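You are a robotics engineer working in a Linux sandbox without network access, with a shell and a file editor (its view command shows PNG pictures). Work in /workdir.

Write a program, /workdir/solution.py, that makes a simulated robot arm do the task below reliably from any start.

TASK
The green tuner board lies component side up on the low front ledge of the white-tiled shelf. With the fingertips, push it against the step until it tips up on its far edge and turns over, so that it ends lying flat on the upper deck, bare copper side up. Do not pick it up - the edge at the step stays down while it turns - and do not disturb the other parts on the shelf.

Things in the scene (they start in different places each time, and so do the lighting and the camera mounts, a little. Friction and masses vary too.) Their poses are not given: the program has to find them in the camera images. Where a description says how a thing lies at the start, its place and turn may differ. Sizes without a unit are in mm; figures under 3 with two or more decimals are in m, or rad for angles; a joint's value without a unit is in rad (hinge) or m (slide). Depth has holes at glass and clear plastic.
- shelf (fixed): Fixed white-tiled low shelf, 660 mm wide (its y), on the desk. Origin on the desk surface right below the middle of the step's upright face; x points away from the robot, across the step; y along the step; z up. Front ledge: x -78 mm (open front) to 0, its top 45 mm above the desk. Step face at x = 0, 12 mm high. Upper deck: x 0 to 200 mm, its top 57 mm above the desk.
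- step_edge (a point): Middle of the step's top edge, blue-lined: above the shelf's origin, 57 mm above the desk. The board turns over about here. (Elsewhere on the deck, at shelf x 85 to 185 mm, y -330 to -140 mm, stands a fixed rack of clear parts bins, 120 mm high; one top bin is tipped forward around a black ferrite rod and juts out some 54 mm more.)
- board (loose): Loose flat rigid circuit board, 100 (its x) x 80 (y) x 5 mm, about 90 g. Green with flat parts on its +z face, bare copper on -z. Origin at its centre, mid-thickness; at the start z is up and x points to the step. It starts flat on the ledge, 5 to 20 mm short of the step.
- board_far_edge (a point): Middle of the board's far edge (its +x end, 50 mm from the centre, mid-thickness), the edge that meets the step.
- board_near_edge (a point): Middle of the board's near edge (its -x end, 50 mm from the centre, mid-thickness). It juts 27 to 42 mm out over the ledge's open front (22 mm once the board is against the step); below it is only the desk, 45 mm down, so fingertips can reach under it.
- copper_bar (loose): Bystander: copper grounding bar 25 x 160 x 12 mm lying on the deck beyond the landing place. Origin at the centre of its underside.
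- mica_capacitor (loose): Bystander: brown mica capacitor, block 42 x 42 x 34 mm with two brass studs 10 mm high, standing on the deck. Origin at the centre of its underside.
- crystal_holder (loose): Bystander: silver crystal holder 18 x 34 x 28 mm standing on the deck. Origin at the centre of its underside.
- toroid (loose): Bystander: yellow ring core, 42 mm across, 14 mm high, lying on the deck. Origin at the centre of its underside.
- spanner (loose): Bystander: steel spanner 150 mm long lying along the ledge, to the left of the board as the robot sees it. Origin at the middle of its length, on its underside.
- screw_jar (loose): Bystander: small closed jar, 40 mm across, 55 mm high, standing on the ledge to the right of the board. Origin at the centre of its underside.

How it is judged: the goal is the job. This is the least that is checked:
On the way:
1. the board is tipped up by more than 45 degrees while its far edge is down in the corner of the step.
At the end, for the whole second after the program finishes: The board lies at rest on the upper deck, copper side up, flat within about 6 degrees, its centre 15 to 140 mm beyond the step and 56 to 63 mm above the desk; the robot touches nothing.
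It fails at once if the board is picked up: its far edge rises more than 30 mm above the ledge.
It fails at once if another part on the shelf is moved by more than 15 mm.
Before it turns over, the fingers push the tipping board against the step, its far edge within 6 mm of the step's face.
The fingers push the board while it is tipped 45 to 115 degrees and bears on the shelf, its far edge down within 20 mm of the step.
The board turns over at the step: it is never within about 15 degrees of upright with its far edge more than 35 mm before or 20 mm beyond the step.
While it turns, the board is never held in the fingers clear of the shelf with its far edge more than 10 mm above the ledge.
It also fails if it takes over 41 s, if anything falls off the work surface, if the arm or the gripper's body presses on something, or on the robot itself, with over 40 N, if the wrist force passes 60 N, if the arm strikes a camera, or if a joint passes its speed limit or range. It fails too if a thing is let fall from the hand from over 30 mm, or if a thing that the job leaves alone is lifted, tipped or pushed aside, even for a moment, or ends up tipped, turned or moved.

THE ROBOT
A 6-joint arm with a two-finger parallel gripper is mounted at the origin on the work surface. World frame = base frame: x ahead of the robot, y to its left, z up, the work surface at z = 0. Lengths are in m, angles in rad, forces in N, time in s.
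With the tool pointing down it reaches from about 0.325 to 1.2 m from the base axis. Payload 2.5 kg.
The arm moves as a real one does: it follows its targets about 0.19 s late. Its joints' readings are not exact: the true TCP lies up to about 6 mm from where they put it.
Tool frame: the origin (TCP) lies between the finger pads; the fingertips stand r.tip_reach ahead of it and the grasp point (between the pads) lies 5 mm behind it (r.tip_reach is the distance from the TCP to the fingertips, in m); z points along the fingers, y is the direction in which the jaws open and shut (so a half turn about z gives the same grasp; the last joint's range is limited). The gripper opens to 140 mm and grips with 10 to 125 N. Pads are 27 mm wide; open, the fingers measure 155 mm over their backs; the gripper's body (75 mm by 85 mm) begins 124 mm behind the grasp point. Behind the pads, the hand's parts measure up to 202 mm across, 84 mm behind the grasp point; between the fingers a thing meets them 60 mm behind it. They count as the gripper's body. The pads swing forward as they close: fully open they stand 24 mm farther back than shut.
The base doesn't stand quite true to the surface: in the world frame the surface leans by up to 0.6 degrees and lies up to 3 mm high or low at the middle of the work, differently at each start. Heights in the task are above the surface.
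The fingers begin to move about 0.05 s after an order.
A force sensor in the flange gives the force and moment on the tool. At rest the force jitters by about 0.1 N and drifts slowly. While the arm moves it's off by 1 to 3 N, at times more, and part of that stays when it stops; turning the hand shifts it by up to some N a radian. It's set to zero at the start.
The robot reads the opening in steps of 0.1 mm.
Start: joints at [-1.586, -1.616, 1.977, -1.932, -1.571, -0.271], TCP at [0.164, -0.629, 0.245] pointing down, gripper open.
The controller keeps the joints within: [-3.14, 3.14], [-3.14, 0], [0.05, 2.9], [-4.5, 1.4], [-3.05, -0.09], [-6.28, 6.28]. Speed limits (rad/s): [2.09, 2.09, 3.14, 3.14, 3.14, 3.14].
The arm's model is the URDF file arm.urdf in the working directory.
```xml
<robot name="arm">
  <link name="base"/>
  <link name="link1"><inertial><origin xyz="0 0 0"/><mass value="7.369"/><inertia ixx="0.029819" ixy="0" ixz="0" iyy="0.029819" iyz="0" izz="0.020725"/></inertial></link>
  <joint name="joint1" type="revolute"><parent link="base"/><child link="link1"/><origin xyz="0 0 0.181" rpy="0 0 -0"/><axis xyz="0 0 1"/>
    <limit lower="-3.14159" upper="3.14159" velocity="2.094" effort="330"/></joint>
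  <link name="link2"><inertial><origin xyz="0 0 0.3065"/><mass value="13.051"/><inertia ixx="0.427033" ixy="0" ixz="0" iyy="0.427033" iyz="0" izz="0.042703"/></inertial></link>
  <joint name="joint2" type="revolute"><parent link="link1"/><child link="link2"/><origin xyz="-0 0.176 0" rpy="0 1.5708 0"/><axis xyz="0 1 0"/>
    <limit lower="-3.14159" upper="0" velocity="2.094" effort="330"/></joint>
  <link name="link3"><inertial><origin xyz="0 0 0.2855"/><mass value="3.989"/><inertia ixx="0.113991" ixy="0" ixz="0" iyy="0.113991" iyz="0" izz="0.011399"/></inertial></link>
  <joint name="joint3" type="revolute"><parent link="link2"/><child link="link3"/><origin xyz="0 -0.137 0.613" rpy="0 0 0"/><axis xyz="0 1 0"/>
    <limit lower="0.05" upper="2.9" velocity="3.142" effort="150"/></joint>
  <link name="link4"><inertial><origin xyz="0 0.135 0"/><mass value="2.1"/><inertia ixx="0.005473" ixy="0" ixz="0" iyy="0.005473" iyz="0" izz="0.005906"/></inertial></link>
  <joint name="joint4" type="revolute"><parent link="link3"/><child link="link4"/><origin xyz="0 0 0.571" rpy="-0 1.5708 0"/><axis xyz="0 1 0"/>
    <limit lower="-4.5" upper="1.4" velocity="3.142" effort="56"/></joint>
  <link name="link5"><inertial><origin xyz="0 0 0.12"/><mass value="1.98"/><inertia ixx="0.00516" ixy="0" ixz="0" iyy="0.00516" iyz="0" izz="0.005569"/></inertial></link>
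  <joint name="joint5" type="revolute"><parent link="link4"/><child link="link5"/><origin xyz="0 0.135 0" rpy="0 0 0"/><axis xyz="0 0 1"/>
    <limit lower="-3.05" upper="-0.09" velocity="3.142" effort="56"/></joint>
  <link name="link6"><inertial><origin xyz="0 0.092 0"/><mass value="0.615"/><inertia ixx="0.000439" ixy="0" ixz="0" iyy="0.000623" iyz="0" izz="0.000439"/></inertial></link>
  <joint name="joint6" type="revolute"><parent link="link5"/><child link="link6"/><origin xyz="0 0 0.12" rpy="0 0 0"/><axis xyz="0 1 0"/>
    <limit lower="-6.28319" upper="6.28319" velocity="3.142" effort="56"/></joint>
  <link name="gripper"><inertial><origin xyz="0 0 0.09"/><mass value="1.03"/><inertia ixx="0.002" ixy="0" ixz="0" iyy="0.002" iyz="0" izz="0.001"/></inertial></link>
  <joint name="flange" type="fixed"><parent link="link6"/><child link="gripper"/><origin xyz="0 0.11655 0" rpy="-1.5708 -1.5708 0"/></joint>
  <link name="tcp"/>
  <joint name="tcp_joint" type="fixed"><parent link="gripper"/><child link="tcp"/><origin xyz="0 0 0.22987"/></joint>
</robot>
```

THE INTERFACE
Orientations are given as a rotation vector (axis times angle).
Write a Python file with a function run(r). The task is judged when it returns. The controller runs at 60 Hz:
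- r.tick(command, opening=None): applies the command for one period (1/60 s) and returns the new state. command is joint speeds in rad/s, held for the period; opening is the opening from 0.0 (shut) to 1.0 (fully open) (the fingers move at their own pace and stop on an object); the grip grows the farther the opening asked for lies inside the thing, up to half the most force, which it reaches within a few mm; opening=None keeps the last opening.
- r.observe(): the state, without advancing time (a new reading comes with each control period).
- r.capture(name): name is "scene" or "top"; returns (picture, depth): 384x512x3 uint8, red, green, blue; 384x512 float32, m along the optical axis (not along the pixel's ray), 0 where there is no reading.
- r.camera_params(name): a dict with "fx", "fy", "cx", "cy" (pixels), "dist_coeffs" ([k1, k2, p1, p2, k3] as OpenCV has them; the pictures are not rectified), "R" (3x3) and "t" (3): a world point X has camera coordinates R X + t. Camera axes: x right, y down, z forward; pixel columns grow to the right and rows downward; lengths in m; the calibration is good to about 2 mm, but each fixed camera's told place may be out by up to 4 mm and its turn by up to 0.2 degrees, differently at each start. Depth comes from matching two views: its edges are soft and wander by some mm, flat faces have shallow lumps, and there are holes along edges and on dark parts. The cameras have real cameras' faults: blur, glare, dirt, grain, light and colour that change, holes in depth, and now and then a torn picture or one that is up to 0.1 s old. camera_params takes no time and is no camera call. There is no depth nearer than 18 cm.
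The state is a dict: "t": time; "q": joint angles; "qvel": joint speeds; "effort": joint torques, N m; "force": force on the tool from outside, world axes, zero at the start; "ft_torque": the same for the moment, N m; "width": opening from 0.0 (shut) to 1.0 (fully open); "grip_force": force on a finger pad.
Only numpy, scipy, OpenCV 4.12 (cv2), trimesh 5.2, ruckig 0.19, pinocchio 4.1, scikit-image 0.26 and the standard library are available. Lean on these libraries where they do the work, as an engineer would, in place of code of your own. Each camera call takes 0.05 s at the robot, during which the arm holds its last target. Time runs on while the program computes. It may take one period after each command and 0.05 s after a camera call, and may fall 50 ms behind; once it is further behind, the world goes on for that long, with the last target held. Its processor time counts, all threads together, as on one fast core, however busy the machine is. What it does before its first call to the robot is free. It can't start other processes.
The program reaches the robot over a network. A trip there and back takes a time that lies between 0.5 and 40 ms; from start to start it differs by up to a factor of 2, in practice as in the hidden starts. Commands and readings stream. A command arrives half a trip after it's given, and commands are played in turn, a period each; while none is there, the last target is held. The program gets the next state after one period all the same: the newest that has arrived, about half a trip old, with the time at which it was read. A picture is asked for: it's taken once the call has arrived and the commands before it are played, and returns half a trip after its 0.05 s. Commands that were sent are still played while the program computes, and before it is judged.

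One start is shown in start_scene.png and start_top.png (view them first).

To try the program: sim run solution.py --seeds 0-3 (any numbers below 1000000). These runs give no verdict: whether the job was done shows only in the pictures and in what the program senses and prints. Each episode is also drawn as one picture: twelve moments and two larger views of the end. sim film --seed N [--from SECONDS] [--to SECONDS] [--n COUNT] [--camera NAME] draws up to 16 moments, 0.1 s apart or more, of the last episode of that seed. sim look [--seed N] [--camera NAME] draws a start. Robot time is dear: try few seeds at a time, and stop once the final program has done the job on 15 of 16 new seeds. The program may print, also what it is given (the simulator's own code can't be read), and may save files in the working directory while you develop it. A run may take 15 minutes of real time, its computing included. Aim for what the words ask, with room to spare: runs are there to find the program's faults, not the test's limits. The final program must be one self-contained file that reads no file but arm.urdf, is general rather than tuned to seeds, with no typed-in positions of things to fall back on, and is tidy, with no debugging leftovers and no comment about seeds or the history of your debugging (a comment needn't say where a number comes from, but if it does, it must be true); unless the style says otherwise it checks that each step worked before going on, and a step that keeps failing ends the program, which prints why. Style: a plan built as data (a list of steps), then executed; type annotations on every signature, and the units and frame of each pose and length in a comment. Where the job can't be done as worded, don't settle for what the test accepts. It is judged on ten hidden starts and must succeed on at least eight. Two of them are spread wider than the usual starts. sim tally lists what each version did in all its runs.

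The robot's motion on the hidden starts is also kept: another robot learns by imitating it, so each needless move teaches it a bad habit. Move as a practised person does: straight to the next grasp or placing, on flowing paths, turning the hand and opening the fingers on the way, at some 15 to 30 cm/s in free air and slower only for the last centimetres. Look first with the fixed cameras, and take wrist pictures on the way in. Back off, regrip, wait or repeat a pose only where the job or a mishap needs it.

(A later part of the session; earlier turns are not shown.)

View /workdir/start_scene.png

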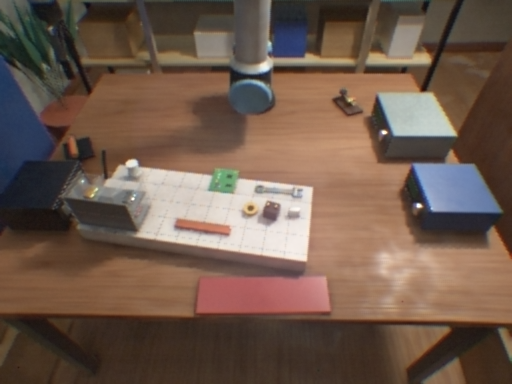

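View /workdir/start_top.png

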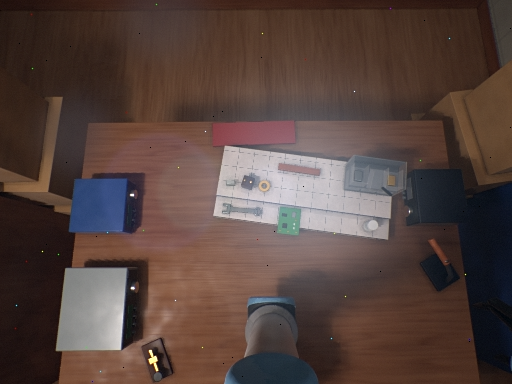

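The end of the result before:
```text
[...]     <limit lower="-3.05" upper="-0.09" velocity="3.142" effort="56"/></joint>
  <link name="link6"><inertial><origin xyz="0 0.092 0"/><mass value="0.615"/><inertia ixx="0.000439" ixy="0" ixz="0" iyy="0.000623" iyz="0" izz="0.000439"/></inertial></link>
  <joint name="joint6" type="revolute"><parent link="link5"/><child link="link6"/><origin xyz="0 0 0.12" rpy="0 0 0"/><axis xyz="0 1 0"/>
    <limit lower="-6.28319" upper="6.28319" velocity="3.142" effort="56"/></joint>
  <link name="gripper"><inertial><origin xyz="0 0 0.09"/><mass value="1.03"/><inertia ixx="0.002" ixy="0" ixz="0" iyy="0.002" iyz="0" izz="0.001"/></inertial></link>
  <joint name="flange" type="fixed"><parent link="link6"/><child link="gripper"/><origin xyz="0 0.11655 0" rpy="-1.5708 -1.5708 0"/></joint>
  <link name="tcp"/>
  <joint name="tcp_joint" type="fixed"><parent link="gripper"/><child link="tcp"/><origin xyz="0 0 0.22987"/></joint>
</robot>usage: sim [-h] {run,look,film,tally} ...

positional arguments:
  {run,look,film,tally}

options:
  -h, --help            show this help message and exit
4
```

```bash
cd /workdir; sim run --help; sim look --help; sim film --help; mkdir -p data; cat > probe.py <<'E'
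import numpy as np, pickle, time, os
def run(r):
    d={}
    print([a for a in dir(r) if not a.startswith('_')], r.tip_reach)
    print(r.observe())
    for n in ("scene","top"):
        d[n]=[r.capture(n) for _ in range(4)]
        d[n+'_p']=r.camera_params(n)
        print(d[n+'_p'])
    print(r.observe()['t'])
    k=len(os.listdir('/workdir/data'))
    pickle.dump(d,open(f'/workdir/data/d{time.time_ns()}.pkl','wb'))
E
sim run probe.py --seeds 0-5; ls data pics
```

```text
usage: sim run [-h] [--seeds SEEDS] [--film] program

positional arguments:
  program

options:
  -h, --help     show this help message and exit
  --seeds SEEDS
  --film
usage: sim look [-h] [--seed SEED] [--camera CAMERA]

options:
  -h, --help       show this help message and exit
  --seed SEED
  --camera CAMERA
usage: sim film [-h] [--seed SEED] [--from START] [--to STOP] [--n N]
                [--camera CAMERA]

options:
  -h, --help       show this help message and exit
  --seed SEED
  --from START
  --to STOP
  --n N
  --camera CAMERA
seed 0: ran (1.77 s)
  peaks (forces smoothed over 0.04 s; joint_speed as a share of its limit): {'wrist_N': 0.03, 'joint_speed': 0.0}
  printed:
    ['IKError', 'camera_params', 'capture', 'observe', 'tick', 'tip_reach'] 0.014
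    {'t': 0.0, 'q': array([-1.58600158, -1.61630059,  1.97740265, -1.93189958, -1.57079943,
           -0.27100355]), 'qvel': array([ 0.00087125, -0.00072299, -0.00216461, -0.00106776, -0.00100649,
           -0.00015285]), 'effort': array([-1.62558785e-01, -3.94299856e+01, -4.48149678e+01, -4.29419417e+00,
            4.81400311e-03,  3.71143534e-03]), 'force': array([0., 0., 0.]), 'ft_torque': array([-7.70730150e-05, -1.08444194e-03,  6.55990210e-04]), 'grip_force': 0.0, 'width': 0.9996785714285713}
    {'fx': 340.704, 'fy': 340.704, 'cx': 255.5, 'cy': 191.5, 'dist_coeffs': array([-0.05,  0.06,  0.  ,  0.  ,  0.  ]), 'R': array([[-0.04267845,  0.99903465,  0.01040803],
           [ 0.75935499,  0.0392059 , -0.64949434],
           [-0.6492754 , -0.01981602, -0.76029519]]), 't': array([-0.00253935, -0.4235578 ,  1.48050703])}
    {'fx': 312.56, 'fy': 312.12, 'cx': 259.212, 'cy': 193.892, 'dist_coeffs': array([-0.05513,  0.06234, -0.00062,  0.00087, -0.02063]), 'R': array([[-0.02308581, -0.99970403, -0.00767503],
           [-0.97507697,  0.02421027, -0.22054196],
           [ 0.2206625 ,  0.00239235, -0.97534729]]), 't': array([0.02691691, 0.61783577, 1.07037699])}
    0.4667
seed 1: ran (1.77 s)
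  peaks (forces smoothed over 0.04 s; joint_speed as a share of its limit): {'wrist_N': 0.03, 'joint_speed': 0.0}
  printed:
    ['IKError', 'camera_params', 'capture', 'observe', 'tick', 'tip_reach'] 0.014
    {'t': 0.0, 'q': array([-1.58599973, -1.61629897,  1.97740023, -1.93190132, -1.5707989 ,
           -0.27099901]), 'qvel': array([-0.00035106,  0.00054264, -0.00196619, -0.00043842,  0.00272353,
            0.0017215 ]), 'effort': array([ 3.70616738e-01, -3.99343217e+01, -4.47017761e+01, -4.27833677e+00,
            3.41061593e-02,  8.57830131e-03]), 'force': array([0., 0., 0.]), 'ft_torque': array([0.0125693 , 0.00837905, 0.00473625]), 'grip_force': 0.0, 'width': 0.9996785714285713}
    {'fx': 340.704, 'fy': 340.704, 'cx': 255.5, 'cy': 191.5, 'dist_coeffs': array([-0.05,  0.06,  0.  ,  0.  ,  0.  ]), 'R': array([[ 0.00243662,  0.99997979,  0.00587296],
           [ 0.74047141,  0.00214292, -0.67208445],
           [-0.67208345,  0.00598638, -0.74045122]]), 't': array([-0.03953602, -0.41473144,  1.46418442])}
    {'fx': 312.56, 'fy': 312.12, 'cx': 259.212, 'cy': 193.892, 'dist_coeffs': array([-0.05513,  0.06234, -0.00062,  0.00087, -0.02063]), 'R': array([[-0.03907197, -0.99920707, -0.00765582],
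           [-0.97467801,  0.03979876, -0.22004281],
           [ 0.22017302, -0.00113555, -0.97546017]]), 't': array([0.04974945, 0.61596284, 1.0933489 ])}
    0.4667
seed 2: ran (1.77 s)
  peaks (forces smoothed over 0.04 s; joint_speed as a share of its limit): {'wrist_N': 0.03, 'joint_speed': 0.0}
  printed:
    ['IKError', 'camera_params', 'capture', 'observe', 'tick', 'tip_reach'] 0.014
    {'t': 0.0, 'q': array([-1.58599725, -1.61629891,  1.97740137, -1.93189996, -1.57080081,
           -0.2709977 ]), 'qvel': array([-0.00086475, -0.00091082,  0.00097315,  0.00116474,  0.00156632,
           -0.00192309]), 'effort': array([-2.84103175e-01, -3.93365411e+01, -4.48399287e+01, -4.29763519e+00,
            9.98594687e-04, -6.53106952e-03]), 'force': array([0., 0., 0.]), 'ft_torque': array([-0.00019295,  0.00182604,  0.00137701]), 'grip_force': 0.0, 'width': 0.9996785714285713}
    {'fx': 340.704, 'fy': 340.704, 'cx': 255.5, 'cy': 191.5, 'dist_coeffs': array([-0.05,  0.06,  0.  ,  0.  ,  0.  ]), 'R': array([[-0.04782258,  0.99881821, -0.00867105],
           [ 0.75503386,  0.03046433, -0.65497771],
           [-0.6539395 , -0.03786966, -0.75559845]]), 't': array([ 0.01757661, -0.43612365,  1.48480996])}
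    {'fx': 312.56, 'fy': 312.12, 'cx': 259.212, 'cy': 193.892, 'dist_coeffs': array([-0.05513,  0.06234, -0.00062,  0.00087, -0.02063]), 'R': array([[-0.09800944, -0.99517782, -0.00390541],
           [-0.9694901 ,  0.09636413, -0.22539499],
           [ 0.22468443, -0.01830458, -0.97425964]]), 't': array([0.07507361, 0.61588271, 1.09157488])}
    0.4667
seed 3: ran (1.76 s)
  peaks (forces smoothed over 0.04 s; joint_speed as a share of its limit): {'wrist_N': 0.04, 'joint_speed': 0.0}
  printed:
    ['IKError', 'camera_params', 'capture', 'observe', 'tick', 'tip_reach'] 0.014
    {'t': 0.0, 'q': array([-1.58599908, -1.61629919,  1.97739968, -1.93189997, -1.57079633,
           -0.27100019]), 'qvel': array([-0.00120855,  0.00108151, -0.00087724,  0.00177271, -0.00190599,
           -0.00114711]), 'effort': array([-4.86566077e-01, -3.96697652e+01, -4.47703406e+01, -4.27786230e+00,
           -1.38698820e-02, -1.29605562e-03]), 'force': array([0., 0., 0.]), 'ft_torque': array([-0.00989511,  0.00154985,  0.00754329]), 'grip_force': 0.0, 'width': 0.9996785714285713}
    {'fx': 340.704, 'fy': 340.704, 'cx': 255.5, 'cy': 191.5, 'dist_coeffs': array([-0.05,  0.06,  0.  ,  0.  ,  0.  ]), 'R': array([[-0.03447286,  0.99940239, -0.00254757],
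           [ 0.7616638 ,  0.02462188, -0.64750446],
           [-0.64705477, -0.02426172, -0.7620574 ]]), 't': array([ 0.00728079, -0.4409778 ,  1.47854152])}
    {'fx': 312.56, 'fy': 312.12, 'cx': 259.212, 'cy': 193.892, 'dist_coeffs': array([-0.05513,  0.06234, -0.00062,  0.00087, -0.02063]), 'R': array([[ 0.02299704, -0.99968977, -0.00956558],
           [-0.97872732, -0.02056157, -0.20413244],
           [ 0.20387243,  0.01405654, -0.97889655]]), 't': array([0.02643875, 0.60037487, 1.10049315])}
    0.4583
seed 4: ran (1.77 s)
  peaks (forces smoothed over 0.04 s; joint_speed as a share of its limit): {'wrist_N': 0.03, 'joint_speed': 0.0}
  printed:
    ['IKError', 'camera_params', 'capture', 'observe', 'tick', 'tip_reach'] 0.014
    {'t': 0.0, 'q': array([-1.58599916, -1.61629891,  1.97740072, -1.93189846, -1.57079847,
           -0.27100016]), 'qvel': array([-4.02638144e-04,  3.84210401e-04,  5.74429274e-05, -1.24958089e-03,
           -5.66267329e-04,  5.02976463e-04]), 'effort': array([ 3.10200183e-01, -4.00476939e+01, -4.46881382e+01, -4.27361903e+00,
            1.06901231e-02, -5.00650306e-03]), 'force': array([0., 0., 0.]), 'ft_torque': array([ 0.00175532, -0.00328302,  0.01536294]), 'grip_force': 0.0, 'width': 0.9996785714285713}
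    {'fx': 340.704, 'fy': 340.704, 'cx': 255.5, 'cy': 191.5, 'dist_coeffs': array([-0.05,  0.06,  0.  ,  0.  ,  0.  ]), 'R': array([[-0.02719815,  0.99960029, -0.00771434],
           [ 0.73481524,  0.01476037, -0.6781067 ],
           [-0.67772179, -0.02411186, -0.73492298]]), 't': array([-0.02710963, -0.39388669,  1.4978751 ])}
    {'fx': 312.56, 'fy': 312.12, 'cx': 259.212, 'cy': 193.892, 'dist_coeffs': array([-0.05513,  0.06234, -0.00062,  0.00087, -0.02063]), 'R': array([[ 0.084733  , -0.99638786,  0.00561689],
           [-0.97110798, -0.08384271, -0.22342717],
           [ 0.22309106,  0.01347704, -0.97470444]]), 't': array([-0.0222014 ,  0.62042843,  1.09826083])}
    0.475
seed 5: ran (1.79 s)
  peaks (forces smoothed over 0.04 s; joint_speed as a share of its limit): {'wrist_N': 0.04, 'joint_speed': 0.0}
  printed:
    ['IKError', 'camera_params', 'capture', 'observe', 'tick', 'tip_reach'] 0.014
    {'t': 0.0, 'q': array([-1.58599895, -1.61630078,  1.97740035, -1.93190244, -1.57079808,
           -0.27100252]), 'qvel': array([ 0.00045133,  0.00238603, -0.0009396 , -0.00223644,  0.00083891,
           -0.00019404]), 'effort': array([-2.64003142e-01, -3.92305699e+01, -4.48798038e+01, -4.29372443e+00,
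           -4.95609095e-03,  4.29867993e-03]), 'force': array([0., 0., 0.]), 'ft_torque': array([-0.01478516, -0.0052001 , -0.00126138]), 'grip_force': 0.0, 'width': 0.9996785714285713}
    {'fx': 340.704, 'fy': 340.704, 'cx': 255.5, 'cy': 191.5, 'dist_coeffs': array([-0.05,  0.06,  0.  ,  0.  ,  0.  ]), 'R': array([[-0.04606234,  0.99867316,  0.02302585],
           [ 0.75538441,  0.04990559, -0.65337877],
           [-0.65366096, -0.01270279, -0.7566809 ]]), 't': array([ 0.00760455, -0.42998885,  1.47324367])}
    {'fx': 312.56, 'fy': 312.12, 'cx': 259.212, 'cy': 193.892, 'dist_coeffs': array([-0.05513,  0.06234, -0.00062,  0.00087, -0.02063]), 'R': array([[-0.10096558, -0.9948226 , -0.01157379],
           [-0.97105673,  0.10107128, -0.2164103 ],
           [ 0.21645964, -0.01061119, -0.9762339 ]]), 't': array([0.07810158, 0.60524571, 1.08494826])}
    0.4917
6 run
data:
d1799216549360068237.pkl
d1799216550840953668.pkl
d1799216551041844935.pkl
d1799216551409359918.pkl
d1799216566132954513.pkl
d1799216567247517883.pkl

pics:
```

```bash
cd /workdir; cat > view.py <<'E'
import numpy as np,pickle,glob,cv2
def proj(P,X):
    K=np.array([[P['fx'],0,P['cx']],[0,P['fy'],P['cy']],[0,0,1]])
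    return cv2.projectPoints(X.reshape(-1,3),cv2.Rodrigues(P['R'])[0],P['t'],K,P['dist_coeffs'])[0].reshape(X.shape[:-1]+(2,)).astype(np.float32)
def cloud(P,D):
    K=np.array([[P['fx'],0,P['cx']],[0,P['fy'],P['cy']],[0,0,1]])
    u,v=np.meshgrid(np.arange(512.),np.arange(384.))
    n=cv2.undistortPoints(np.stack([u,v],-1).reshape(-1,1,2),K,P['dist_coeffs']).reshape(384,512,2)
    c=np.dstack([n*D[...,None],D]); return (c-P['t'])@P['R']
if __name__=='__main__':
  rows=[]
  for f in sorted(glob.glob('data/d*.pkl')):
    d=pickle.load(open(f,'rb')); row=[]
    x,y=np.meshgrid(np.arange(1.0,0.4,-0.0015),np.arange(0.45,-0.55,-0.0015),indexing='ij')
    for n in('top','scene'):
        P=d[n+'_p']; im=np.median([c[0] for c in d[n]],0).astype(np.uint8)
        uv=proj(P,np.dstack([x,y,x*0+.05]))
        row.append(cv2.remap(im,uv[...,0],uv[...,1],cv2.INTER_CUBIC)[...,::-1])
        if n=='top':
            D=d[n][0][1]; Z=cloud(P,D)[...,2]; Z[D==0]=-1
            z=cv2.remap(Z.astype(np.float32),uv[...,0],uv[...,1],cv2.INTER_NEAREST)
            row.append(cv2.applyColorMap(np.clip((z+.01)/.09*255,0,255).astype(np.uint8),cv2.COLORMAP_TURBO))
    rows.append(np.hstack(row))
  cv2.imwrite('v0.png',np.vstack(rows[:3]));cv2.imwrite('v1.png',np.vstack(rows[3:6]))
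E
python3 view.py; sim look --seed 0 --camera x; ls pics
```

View /workdir/v0.png

View /workdir/v1.png

```text
refused: cameras: scene, top
```

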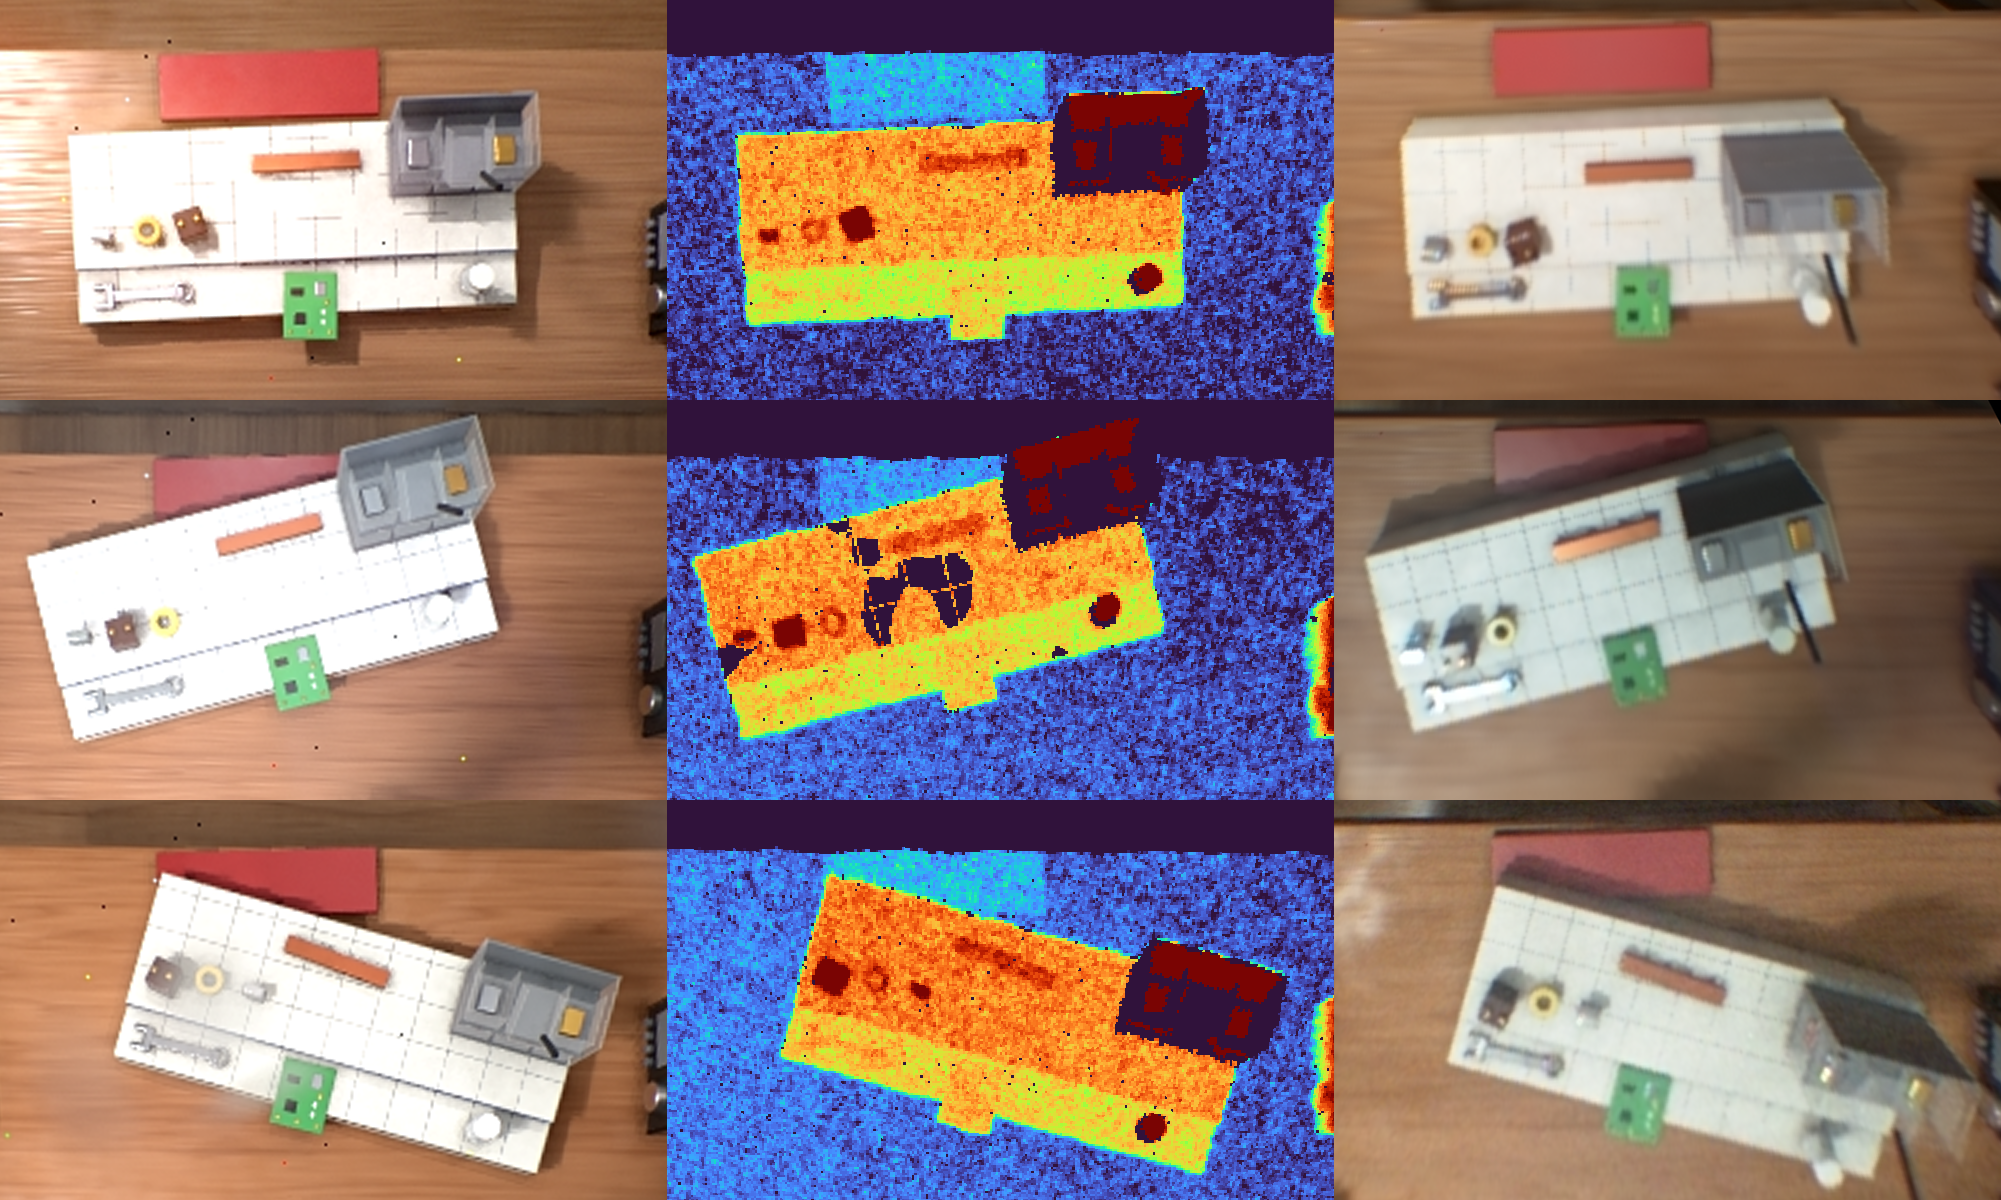

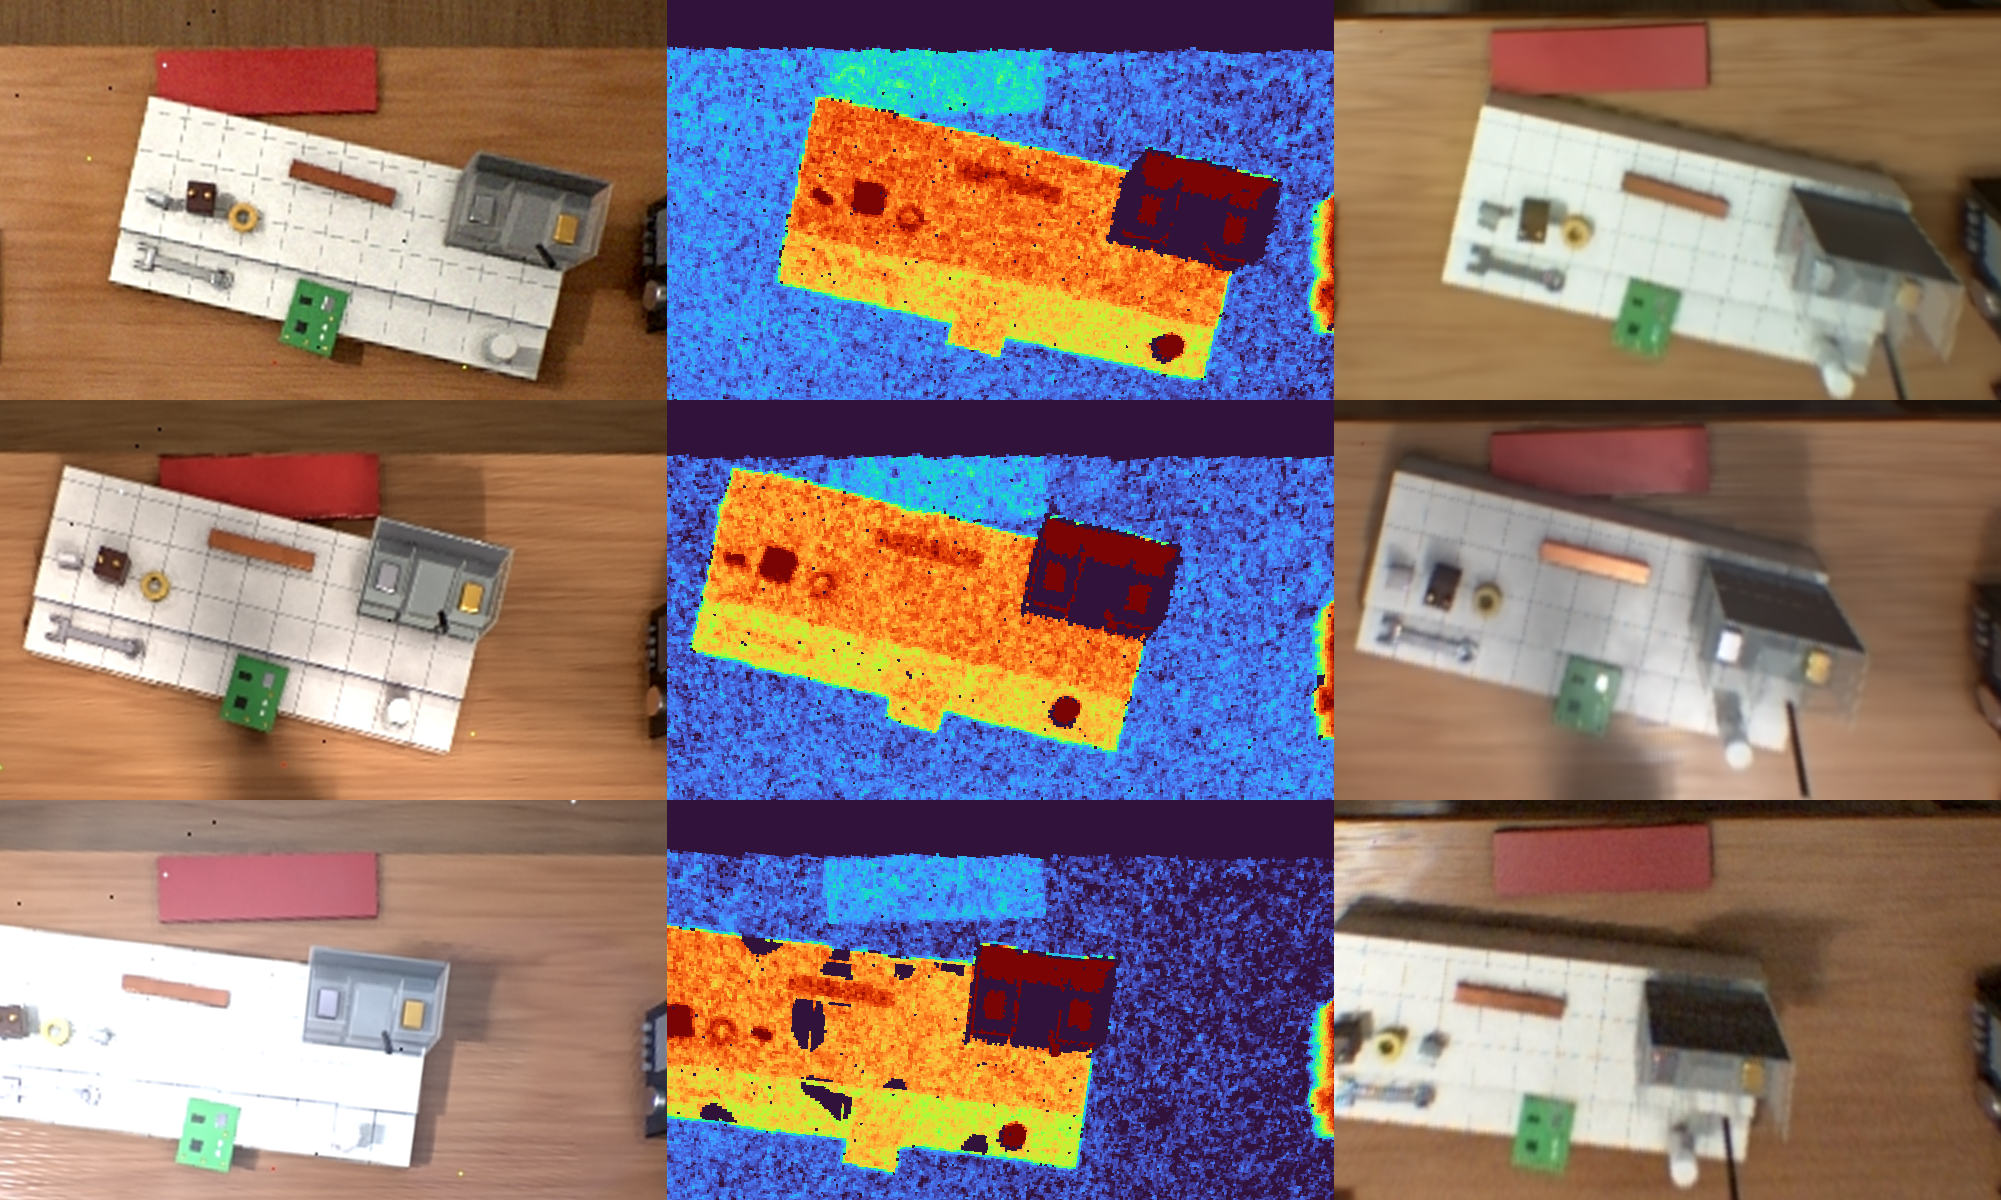

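```bash
cd /workdir; cat > kin.py <<'E'
import numpy as np, pinocchio as pin
from scipy.spatial.transform import Rotation as Ro
m=pin.buildModelFromUrdf('arm.urdf');d=m.createData();f=m.getFrameId('tcp')
q0=np.array([-1.586,-1.616,1.977,-1.932,-1.571,-0.271])
pin.framesForwardKinematics(m,d,q0);print(d.oMf[f])
def ik(T,q):
    for i in range(200):
        pin.framesForwardKinematics(m,d,q);e=pin.log6(d.oMf[f].actInv(T)).vector
        if np.linalg.norm(e)<1e-6:return q
        J=pin.computeFrameJacobian(m,d,q,f);dq=np.linalg.solve(J.T@J+1e-5*np.eye(6),J.T@e);q=q+dq*min(1,.2/abs(dq).max())
def seg(a,b,c,e):
    s=np.linspace(0,1,30)[:,None];return np.linalg.norm((a+s*(b-a))[:,None]-(c+s*(e-c))[None],axis=2).min()
def caps():
    o=d.oMi;P=lambda j,v:o[j].act(np.array(v,float))
    A=[(P(1,[0,0,-.13]),P(1,[0,0,.03]),.078),(P(2,[0,-.13,0]),P(2,[0,.03,0]),.078),(P(2,[0,0,0]),P(2,[0,0,.6]),.06)]
    B=[(P(3,[0,0,.3]),P(3,[0,0,.57]),.043),(P(4,[0,-.03,0]),P(4,[0,.13,0]),.05),(P(5,[0,0,-.03]),P(5,[0,0,.13]),.046),(P(5,[0,-.01,.12]),P(5,[0,.11,.12]),.046)]
    return min(seg(a[0],a[1],b[0],b[1])-a[2]-b[2] for a in A for b in B)
for x in(.41,.44,.48,.53):
  for be in(0,15,-15,25,-25):
    s=f'x {x} beta {be:3d}: '
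    for al in(45,50,55,60,65,70):
        a=np.radians(al);z=np.array([np.cos(a),0,-np.sin(a)]);n=np.array([np.sin(a),0,np.cos(a)])
        z=Ro.from_rotvec(n*np.radians(be)).apply(z)
        R=np.column_stack([n,np.cross(z,n),z]);p=np.array([x,0,.03])-.014*z-.0135*n
        q=ik(pin.SE3(R,p),np.array([-.5,-1.6,2.5,-2.5,-1.57,-.5]))
        s+=f' {al}:'+('   none   ' if q is None else f'{q[2]:.2f}/{caps()*1e3:4.0f} ')
    print(s, np.round(q,2))
E
python3 kin.py
```

```text
  R =
    0.253019    -0.967461 -0.000210188
   -0.967461    -0.253019 -0.000194137
 0.000134638  0.000252469           -1
  p =  0.164383 -0.629137  0.245293

x 0.41 beta   0:  45:   none    50:   none    55:2.97/ -48  60:2.96/ -41  65:2.91/  -9  70:2.85/  27  [-0.69 -2.19  2.85 -2.5  -1.35 -0.66]
x 0.41 beta  15:  45:2.88/ -92  50:2.90/ -41  55:2.90/ -10  60:2.88/   5  65:2.84/  29  70:2.79/  58  [-0.96 -2.18  2.79 -2.16 -1.14 -1.01]
x 0.41 beta -15:  45:   none    50:   none    55:3.05/ -86  60:2.98/ -48  65:2.91/ -11  70:2.85/  25  [-0.31 -1.96  2.85 -2.87 -1.72 -0.3 ]
x 0.41 beta  25:  45:2.90/ -19  50:2.88/   5  55:2.85/  21  60:2.82/  41  65:2.78/  64  70:2.74/  77  [-1.06 -2.05  2.74 -2.01 -1.07 -1.2 ]
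x 0.41 beta -25:  45:3.05/ -89  50:3.02/ -64  55:2.98/ -47  60:2.93/ -21  65:2.88/   9  70:2.82/  40  [-0.08 -1.78  2.82 -3.   -1.98 -0.08]
x 0.44 beta   0:  45:2.95/ -70  50:3.04/ -82  55:3.00/ -62  60:2.94/ -25  65:2.87/  14  70:2.81/  51  [-0.61 -2.03  2.81 -2.64 -1.37 -0.58]
x 0.44 beta  15:  45:2.96/ -40  50:2.95/ -33  55:2.91/ -14  60:2.87/  14  65:2.82/  45  70:2.76/  73  [-0.86 -2.04  2.76 -2.31 -1.14 -0.91]
x 0.44 beta -15:  45:   none    50:3.07/ -90  55:2.99/ -57  60:2.93/ -21  65:2.87/  14  70:2.80/  50  [-0.28 -1.86  2.8  -2.92 -1.73 -0.26]
x 0.44 beta  25:  45:2.91/  -8  50:2.88/   9  55:2.84/  30  60:2.80/  55  65:2.76/  74  70:2.71/  83  [-0.97 -1.95  2.71 -2.13 -1.05 -1.1 ]
x 0.44 beta -25:  45:2.99/ -36  50:2.96/ -32  55:2.92/ -16  60:2.88/   8  65:2.83/  36  70:2.77/  67  [-0.07 -1.71  2.77 -3.02 -1.98 -0.07]
x 0.48 beta   0:  45:   none    50:3.02/ -71  55:2.95/ -32  60:2.88/   7  65:2.81/  45  70:2.75/  76  [-0.53 -1.88  2.75 -2.75 -1.4  -0.5 ]
x 0.48 beta  15:  45:2.99/ -54  50:2.94/ -25  55:2.89/   7  60:2.83/  40  65:2.77/  72  70:2.71/  83  [-0.77 -1.89  2.71 -2.46 -1.14 -0.8 ]
x 0.48 beta -15:  45:3.01/ -53  50:2.97/ -38  55:2.91/ -12  60:2.86/  19  65:2.80/  52  70:2.74/  78  [-0.24 -1.74  2.74 -2.96 -1.74 -0.23]
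x 0.48 beta  25:  45:2.90/   3  50:2.86/  26  55:2.81/  51  60:2.77/  73  65:2.72/  82  70:2.66/  91  [-0.87 -1.83  2.66 -2.26 -1.04 -0.99]
x 0.48 beta -25:  45:2.91/   3  50:2.89/  10  55:2.85/  26  60:2.81/  48  65:2.76/  74  70:2.71/  83  [-0.06 -1.62  2.71 -3.03 -1.99 -0.06]
x 0.53 beta   0:  45:2.97/ -43  50:2.92/ -14  55:2.86/  19  60:2.79/  55  65:2.73/  79  70:2.67/  91  [-0.46 -1.74  2.67 -2.82 -1.42 -0.43]
x 0.53 beta  15:  45:2.94/ -25  50:2.88/   8  55:2.82/  42  60:2.76/  74  65:2.70/  85  70:2.64/  96  [-0.67 -1.75  2.64 -2.57 -1.15 -0.69]
x 0.53 beta -15:  45:2.90/   7  50:2.86/  22  55:2.82/  44  60:2.77/  71  65:2.71/  83  70:2.66/  93  [-0.21 -1.64  2.66 -2.98 -1.76 -0.2 ]
x 0.53 beta  25:  45:2.85/  27  50:2.81/  53  55:2.76/  74  60:2.70/  84  65:2.65/  94  70:2.60/ 104  [-0.77 -1.7   2.6  -2.38 -1.03 -0.87]
x 0.53 beta -25:  45:2.82/  54  50:2.80/  62  55:2.76/  73  60:2.72/  81  65:2.68/  89  70:2.63/  99  [-0.05 -1.54  2.63 -3.03 -1.99 -0.06]
```

```bash
cd /workdir; cat >> kin.py <<'E'
print()
for al,be in((50,30),(50,35),(45,35),(45,40),(50,40),(40,45),(55,30)):
  s=f'a{al} b{be}: '
  for x,y,yaw in((.41,0,0),(.41,.1,0),(.41,-.1,0),(.41,0,22),(.41,0,-22),(.41,.1,-22),(.44,.08,-15),(.44,0,-15),(.56,-.1,22)):
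        a=np.radians(al);z=np.array([np.cos(a),0,-np.sin(a)]);n=np.array([np.sin(a),0,np.cos(a)])
        z=Ro.from_rotvec(n*np.radians(be)).apply(z)
        R=Ro.from_euler('z',yaw,degrees=True).as_matrix()@np.column_stack([n,np.cross(z,n),z]);p=np.array([x,y,.03])-.014*R[:,2]-.0135*R[:,0]
        q=ik(pin.SE3(R,p),np.array([-1,-1.9,2.6,-2.2,-1.1,-1.]))
        s+=('   none    ' if q is None else f'{q[2]:.2f}/{caps()*1e3:4.0f}/{d.oMi[4].translation[2]*1e3:3.0f} ')
  print(s,np.round(q,2))
E
python3 kin.py | tail -8
cat > an.py <<'E'
from view import *
for f in sorted(glob.glob('data/d*.pkl')):
    d=pickle.load(open(f,'rb'))
    for n in('top','scene'):
        P=d[n+'_p'];Ds=np.array([c[1] for c in d[n]]);D=np.median(Ds,0);X=cloud(P,D)
        im=np.median([c[0] for c in d[n]],0)
        ok=(Ds.min(0)>0)&(X[...,0]>.25)&(X[...,0]<.9)&(abs(X[...,1])<.4)&(abs(X[...,2])<.025)
        p=X[ok];A=np.c_[p[:,0]-.55,p[:,1],p[:,0]*0+1];w=np.ones(len(p),bool)
        for i in range(4):
            c=np.linalg.lstsq(A[w],p[w,2],rcond=None)[0];e=p[:,2]-A@c;w=abs(e)<2.5*e[w].std()
        g=(im[...,1]-np.maximum(im[...,0],im[...,2]))/(im.sum(2)+30)
        gm=(g>.05)&(abs(X[...,2]-.05)<.02)&(abs(X[...,1])<.3)&(X[...,0]>.3)
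        print(n,np.round(c*1e3,1),'sd',round(e[w].std()*1e3,1),'temporal',np.round(Ds.std(0,ddof=1)[ok].mean()*1e3,1),'board',np.round(X[gm].mean(0)*1e3,1),gm.sum(),'g',np.round(np.percentile(g[gm],[50,90]),2),np.round(-P['R'].T@P['t'],2))
E
python3 an.py
```

```text

a50 b30: 2.85/  26/325 2.92/ -28/317 2.73/  79/328 2.67/  91/333    none       none    2.96/ -44/289 2.94/ -30/304 2.38/ 146/321  [-1.   -1.42  2.38 -2.   -0.87 -1.77]
a50 b35: 2.81/  52/321 2.91/ -10/313 2.68/  89/323 2.61/ 101/328 2.91/ -92/324    none    2.96/ -44/294 2.92/ -15/304 2.31/ 157/318  [-0.99 -1.37  2.31 -1.89 -0.89 -1.83]
a45 b35: 2.84/  38/310 2.93/ -33/306 2.70/  85/311 2.63/  98/315    none       none    2.95/ -79/296 2.94/ -30/297 2.33/ 154/305  [-1.02 -1.35  2.33 -1.87 -0.84 -1.93]
a45 b40: 2.79/  68/303 2.91/  -6/299 2.64/  95/304 2.58/ 109/307 2.94/ -91/307    none    2.97/ -48/289 2.91/  -9/292 2.26/ 166/300  [-1.   -1.29  2.26 -1.76 -0.86 -1.99]
a50 b40: 2.77/  73/314 2.88/  10/308 2.63/  99/316 2.56/ 111/320 2.92/ -59/314    none    2.96/ -39/294 2.89/   8/301 2.25/ 168/313  [-0.97 -1.31  2.25 -1.78 -0.91 -1.88]
a40 b45: 2.76/  75/281 2.89/   8/279 2.60/ 104/282 2.53/ 117/284 2.97/ -64/284    none    2.99/ -53/274 2.90/   7/275 2.21/ 174/279  [-1.01 -1.22  2.21 -1.64 -0.85 -2.14]
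a55 b30: 2.82/  43/334 2.90/  -8/322 2.70/  84/339 2.65/  95/345 2.90/ -64/329    none    2.97/ -47/291 2.91/ -14/310 2.35/ 150/334  [-0.96 -1.43  2.35 -2.01 -0.93 -1.67]
top [14.2  1.  -3.9] sd 2.5 temporal 4.0 board [542.2 -15.   44.5] 532 g [0.16 0.19] [0.36 0.02 1.2 ]
scene [18.1  2.8 -3.3] sd 3.6 temporal 2.1 board [545.9 -12.7  44.9] 583 g [0.14 0.18] [1.29 0.04 0.84]
top [-9.6  3.4 -1. ] sd 2.3 temporal 3.9 board [591.2   4.6  47.6] 501 g [0.12 0.13] [0.36 0.03 1.2 ]
scene [-6.6  1.8 -2.7] sd 1.2 temporal 2.1 board [598.6  -1.2  46. ] 614 g [0.11 0.13] [1.29 0.03 0.81]
top [-0.3  6.9  1.2] sd 2.2 temporal 3.8 board [555.3  -5.3  50.7] 531 g [0.12 0.18] [0.37 0.01 1.18]
scene [-3.5  8.1  6.2] sd 1.2 temporal 2.0 board [551.1  -4.8  55.6] 563 g [0.09 0.11] [1.28 0.05 0.85]
top [4.1 7.1 2.5] sd 2.3 temporal 3.9 board [523.7 -20.4  51.2] 553 g [0.2  0.22] [0.36 0.04 1.2 ]
scene [ 4.2 10.5 -2. ] sd 1.4 temporal 2.0 board [524.8 -18.5  46.8] 554 g [0.14 0.18] [1.3  0.05 0.84]
top [-6.3 -2.   1.9] sd 2.4 temporal 4.0 board [560.6  69.6  50.8] 530 g [0.2  0.23] [0.36 0.02 1.21]
scene [1.6 4.1 6.9] sd 3.5 temporal 2.1 board [553.9  77.7  55.1] 308 g [0.06 0.07] [1.3  0.07 0.83]
top [ 0.5 10.  -3.1] sd 2.3 temporal 3.9 board [497.1 138.9  47. ] 501 g [0.1 0.1] [0.36 0.03 1.19]
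scene [-1.6  8.3 -0.4] sd 1.3 temporal 1.9 board [501.9 136.1  49.4] 524 g [0.13 0.17] [1.29 0.03 0.83]
```

```bash
cd /workdir; cat > solution.py <<'E'
"""Turn the tuner board over the shelf's step with the shut fingertips.

The hand is tilted so that the narrow side of the shut fingers forms a ramp under the board's
near edge. The ramp slides the board against the step, then sweeps up and over it on a slightly
tightening arc, so that friction keeps the far edge pressed into the corner.

Lengths are in m, angles in rad, forces in N and times in s. Frames:
  world  the robot's base.
  shelf  origin on the desk below the middle of the step; x across the step, y along it, z up.
  tip    the tool frame moved to the middle of the ramp's front edge; x is the ramp's normal.
"""
from dataclasses import dataclass
from typing import Any, Callable, Iterator, Optional

import cv2
import numpy as np
import pinocchio as pin
import ruckig
from scipy.interpolate import BPoly
from scipy.optimize import least_squares
from scipy.spatial.distance import cdist

Array = np.ndarray
DT = 1 / 60  # s, control period

# The scene, m, shelf frame.
LEDGE_FRONT, DECK_BACK, SHELF_HALF_WIDTH = -0.078, 0.200, 0.330
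LEDGE_TOP, DECK_TOP = 0.045, 0.057
BOARD_LENGTH, BOARD_WIDTH, BOARD_THICKNESS = 0.100, 0.080, 0.005

PAD_WIDTH = 0.027  # m, along tool x
FIRST_LAP, LAST_LAP = 0.014, 0.030  # m that the tips reach past the board's near edge
STANDOFF = 0.014  # m, shelf x, between ramp and board where the reach ends
LAST_TILT = np.radians(118)  # rad, board angle at which the sweep ends


class Failure(Exception):
    """A step did not work; the message says why."""


# ---------------------------------------------------------------- seeing

@dataclass
class View:
    """What one fixed camera sees, as the median of a few frames."""
    colour: Array  # HxWx3, RGB
    depth: Array  # HxW, m along the optical axis, 0 where unknown
    params: dict

    @staticmethod
    def take(r: Any, name: str, frames: int) -> "View":
        pictures, depths = zip(*(r.capture(name) for _ in range(frames)))
        middle = frames // 2
        return View(np.sort(pictures, axis=0)[middle].astype(np.float32),
                    np.sort(depths, axis=0)[middle], r.camera_params(name))

    def matrix(self) -> Array:
        p = self.params
        return np.array([[p["fx"], 0, p["cx"]], [0, p["fy"], p["cy"]], [0, 0, 1]])

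    def eye(self) -> Array:
        """The camera's place, m, world frame."""
        return -self.params["R"].T @ self.params["t"]

    def cloud(self) -> Array:
        """HxWx3 points, m, world frame; NaN where there is no depth."""
        rows, cols = np.indices(self.depth.shape, dtype=np.float32)
        flat = cv2.undistortPoints(np.dstack([cols, rows]).reshape(-1, 1, 2), self.matrix(),
                                   self.params["dist_coeffs"]).reshape(*rows.shape, 2)
        rays = np.dstack([flat, np.ones_like(rows)]) @ self.params["R"]
        return self.eye() + rays * np.where(self.depth > 0, self.depth, np.nan)[..., None]

    def colours_at(self, shelf: pin.SE3, points: Array) -> Array:
        """RGB at an MxNx3 grid of points (m, shelf frame); shelf is the pose in the world."""
        world = points.reshape(-1, 3) @ shelf.rotation.T + shelf.translation
        pixels = cv2.projectPoints(world, cv2.Rodrigues(self.params["R"])[0], self.params["t"],
                                   self.matrix(), self.params["dist_coeffs"])[0]
        pixels = pixels.reshape(*points.shape[:2], 2).astype(np.float32)
        return cv2.remap(self.colour, pixels, None, cv2.INTER_LINEAR)


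def fit_desk(cloud: Array) -> pin.SE3:
    """A frame lying in the desk's surface, in the world, from a cloud (m, world frame)."""
    points = cloud[::2, ::2].reshape(-1, 3)
    points = points[(np.abs(points[:, 2]) < 0.025) & (np.linalg.norm(points[:, :2], axis=1) < 0.9)
                    & (points[:, 0] > 0.2)]
    if len(points) < 500:
        raise Failure("the desk is not visible")
    terms = np.c_[points[:, :2], np.ones(len(points))]
    inliers = np.ones(len(points), bool)
    for _ in range(6):
        plane = np.linalg.lstsq(terms[inliers], points[inliers, 2], rcond=None)[0]
        error = points[:, 2] - terms @ plane
        inliers = np.abs(error) < 2.2 * error[inliers].std()
    return pin.SE3(pin.exp3(np.array([plane[1], -plane[0], 0.0])), np.array([0.0, 0.0, plane[2]]))


def planar(x: float, y: float, yaw: float) -> pin.SE3:
    """The pose shifted by x, y (m) and turned by yaw (rad) within its parent's xy plane."""
    return pin.SE3(pin.rpy.rpyToMatrix(0.0, 0.0, yaw), np.array([x, y, 0.0]))


def shelf_heights(eye: Array, rays: Array) -> Array:
    """Height (m) at which each ray from eye (m, shelf frame) meets the bare shelf or the desk."""
    heights = np.zeros(len(rays))
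    for front, top in ((LEDGE_FRONT, LEDGE_TOP), (0.0, DECK_TOP)):
        low = (np.array([front, -SHELF_HALF_WIDTH, 0.0]) - eye) / rays
        high = (np.array([DECK_BACK, SHELF_HALF_WIDTH, top]) - eye) / rays
        enter, leave = np.minimum(low, high).max(axis=1), np.maximum(low, high).min(axis=1)
        heights = np.maximum(heights, np.where(enter < leave, eye[2] + enter * rays[:, 2], 0.0))
    return heights


def find_shelf(view: View) -> pin.SE3:
    """The shelf's pose in the world, by fitting its two tiers to the depth picture."""
    cloud = view.cloud()
    desk = fit_desk(cloud)
    cloud = (cloud - desk.translation) @ desk.rotation  # m, desk frame
    tops = (cloud[..., 2] > LEDGE_TOP - 0.010) & (cloud[..., 2] < DECK_TOP + 0.010) & (cloud[..., 0] > 0.2)
    tops = cv2.morphologyEx(tops.astype(np.uint8), cv2.MORPH_OPEN, np.ones((5, 5), np.uint8))
    count, labels, stats, _ = cv2.connectedComponentsWithStats(tops)
    if count < 2:
        raise Failure("the shelf is not visible")
    outline = cloud[labels == 1 + stats[1:, cv2.CC_STAT_AREA].argmax()][:, :2]
    yaw = np.radians((cv2.minAreaRect(outline.astype(np.float32))[2] + 45) % 90 - 45)
    axes = planar(0, 0, yaw).rotation[:2, :2]
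    low, high = np.percentile(outline @ axes, [3, 97], axis=0)
    guess = np.r_[axes @ ((low + high) / 2 - [(LEDGE_FRONT + DECK_BACK) / 2, 0]), yaw]

    points = cloud.reshape(-1, 3)
    local = (points[:, :2] - guess[:2]) @ axes
    points = points[(local[:, 0] > LEDGE_FRONT - 0.05) & (local[:, 0] < DECK_BACK + 0.05)
                    & (np.abs(local[:, 1]) < SHELF_HALF_WIDTH + 0.05)
                    & (np.abs(points[:, 2] - 0.025) < 0.045)][::3]
    eye = desk.actInv(view.eye())

    def misfit(change: Array) -> Array:
        pose = planar(*(guess + change - 1))
        return shelf_heights(pose.actInv(eye), (points - eye) @ pose.rotation) - points[:, 2]

    fit = least_squares(misfit, np.ones(3), diff_step=[0.002, 0.002, 0.008], x_scale=[1, 1, 4],
                        loss="soft_l1", f_scale=0.004, max_nfev=15)
    print('   fit', np.round((fit.x-1)*1e3,1), fit.nfev, np.mean(np.abs(fit.fun) < 0.006).round(2))
    if np.mean(np.abs(fit.fun) < 0.006) < 0.7:
        raise Failure("the depth picture does not match the shelf")
    return desk * planar(*(guess + fit.x - 1))


def grid(xs: Array, ys: Array, z: float) -> Array:
    """A level grid of points, m, indexed by x then y."""
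    return np.stack(np.meshgrid(xs, ys, [z], indexing="ij"), axis=-1)[:, :, 0]


def find_board(view: View, shelf: pin.SE3) -> Array:
    """The green board on the ledge: its centre's x, y (m) and its yaw (rad), shelf frame."""
    cell = 0.002  # m
    points = grid(np.arange(-0.17, 0.02, cell), np.arange(-0.3, 0.3, cell), LEDGE_TOP + BOARD_THICKNESS)
    rgb = view.colours_at(shelf, points)
    rgb /= np.median(rgb[points[..., 0] > LEDGE_FRONT], axis=0)
    green = (rgb[..., 1] - np.maximum(rgb[..., 0], rgb[..., 2])) / (rgb.sum(axis=2) + 0.1)
    level = np.sort(green, axis=None)[-round(0.4 * BOARD_LENGTH * BOARD_WIDTH / cell ** 2)]
    blobs = cv2.findContours((green > max(0.35 * level, 0.015)).astype(np.uint8), cv2.RETR_EXTERNAL,
                             cv2.CHAIN_APPROX_NONE)[0]
    if not blobs:
        raise Failure("no green board is on the ledge")
    blob = max(blobs, key=cv2.contourArea)[:, 0]
    centre, size, angle = cv2.minAreaRect(points[blob[:, 1], blob[:, 0], :2].astype(np.float32))
    print('   size',np.round(np.array(size)*1e3,1),level)
    if not np.allclose(sorted(size), [BOARD_WIDTH, BOARD_LENGTH], atol=0.015):
        raise Failure("no green board is lying flat on the ledge")
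    return np.r_[centre, np.radians((angle + 45) % 90 - 45)]
E
cat > tp.py <<'E'
from solution import *
import pickle,glob,time
for f in sorted(glob.glob('data/d*.pkl')):
    d=pickle.load(open(f,'rb'));print(f)
    for n in('top','scene'):
        class R:
            it=iter(d[n])
            def capture(s,n):return next(s.it)
            def camera_params(s,n):return d[n+'_p']
        t=time.process_time();v=View.take(R(),n,3);t1=time.process_time();s=find_shelf(v);t2=time.process_time();b=find_board(v,s)
        print(n,np.round(s.translation*1e3,1),np.degrees(pin.rpy.matrixToRpy(s.rotation)).round(2),'board',(b[:2]*1e3).round(1),np.degrees(b[2]).round(1),np.round([t1-t,t2-t1,time.process_time()-t2],2))
E
python3 tp.py
```

```text
data/d1799216549360068237.pkl
   fit [ 4.7 -0.1  3.1] 15 0.85
   size [ 82.7 102.1] 0.1648691
top [610.4  12.2  -3.9] [-0.   -0.6   2.54] board [-68.7 -23.9] -1.8 [0.05 0.38 0.06]
   fit [-1.3 -0.4  6. ] 15 0.83
   size [ 84. 104.] 0.14644153
scene [608.9  44.7  -3.7] [ 0.07 -0.65  2.93] board [-68. -54.] 0.0 [0.04 0.33 0.06]
data/d1799216550840953668.pkl
   fit [ 7.4 -0.1 -1.6] 12 0.82
   size [ 82. 100.] 0.11796906
top [652.9  42.5  -1.9] [ 0.32  0.48 14.91] board [-68. -21.] 0.0 [0.05 0.18 0.04]
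   fit [-1.  -0.6  6.7] 15 0.75
   size [ 82. 102.] 0.10241188
scene [648.4  64.2  -3.5] [ 0.21  0.42 14.75] board [-65. -51.] 0.0 [0.09 0.41 0.05]
data/d1799216551041844935.pkl
   fit [ 5.3 -0.4  0.9] 11 0.85
   size [101.8  80.7] 0.12085552
top [607.2 -54.3   0.9] [  0.38   0.08 -15.53] board [-61.5  34.6] 1.5 [0.05 0.18 0.05]
   fit [-1.9  0.5  6.4] 15 0.75
   size [ 86. 102.] 0.07773218
scene [613.   -8.6   5.9] [  0.41   0.34 -15.32] board [-61. -13.] 0.0 [0.09 0.54 0.02]
data/d1799216551409359918.pkl
   fit [ 4.2 -0.9  2.4] 13 0.86
   size [81.  99.9] 0.1964176
top [582.8 -46.    2.4] [  0.42  -0.14 -13.23] board [-62.4  10.7] -3.6 [0.05 0.28 0.04]
   fit [-2.6  0.6  6.6] 15 0.8
   size [ 81.5 100.2] 0.1357617
scene [588.8  -2.9  -2.2] [ 6.400e-01 -1.000e-02 -1.284e+01] board [-61.5 -29.3] -4.1 [0.08 0.47 0.02]
data/d1799216566132954513.pkl
   fit [ 6.1 -2.2 19.4] 15 0.85
   size [ 79.9 100.8] 0.20456004
top [628.7  81.2   1.1] [ -0.22   0.35 -13.82] board [-63.5 -28.3] -2.4 [0.05 0.27 0.05]
   fit [-2.4  0.5  7.4] 15 0.76
   size [ 88. 104.] 0.054655034
scene [640.4 128.8   4.9] [ -0.11   0.37 -13.  ] board [-64. -74.] 0.0 [0.11 0.49 0.02]
data/d1799216567247517883.pkl
   fit [5.5 0.4 2.4] 15 0.84
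   size [ 85.1 101.8] 0.09510615
top [570.9 156.9  -1.6] [ 0.53  0.04 -6.91] board [-69.8 -27.5] -3.8 [0.05 0.24 0.05]
   fit [-2.   0.3  5.9] 15 0.84
   size [ 82.7 105.2] 0.13070668
scene [576.2 194.9   0.9] [ 0.44  0.19 -6.41] board [-68.5 -66.2] -4.4 [0.1  0.44 0.04]
```

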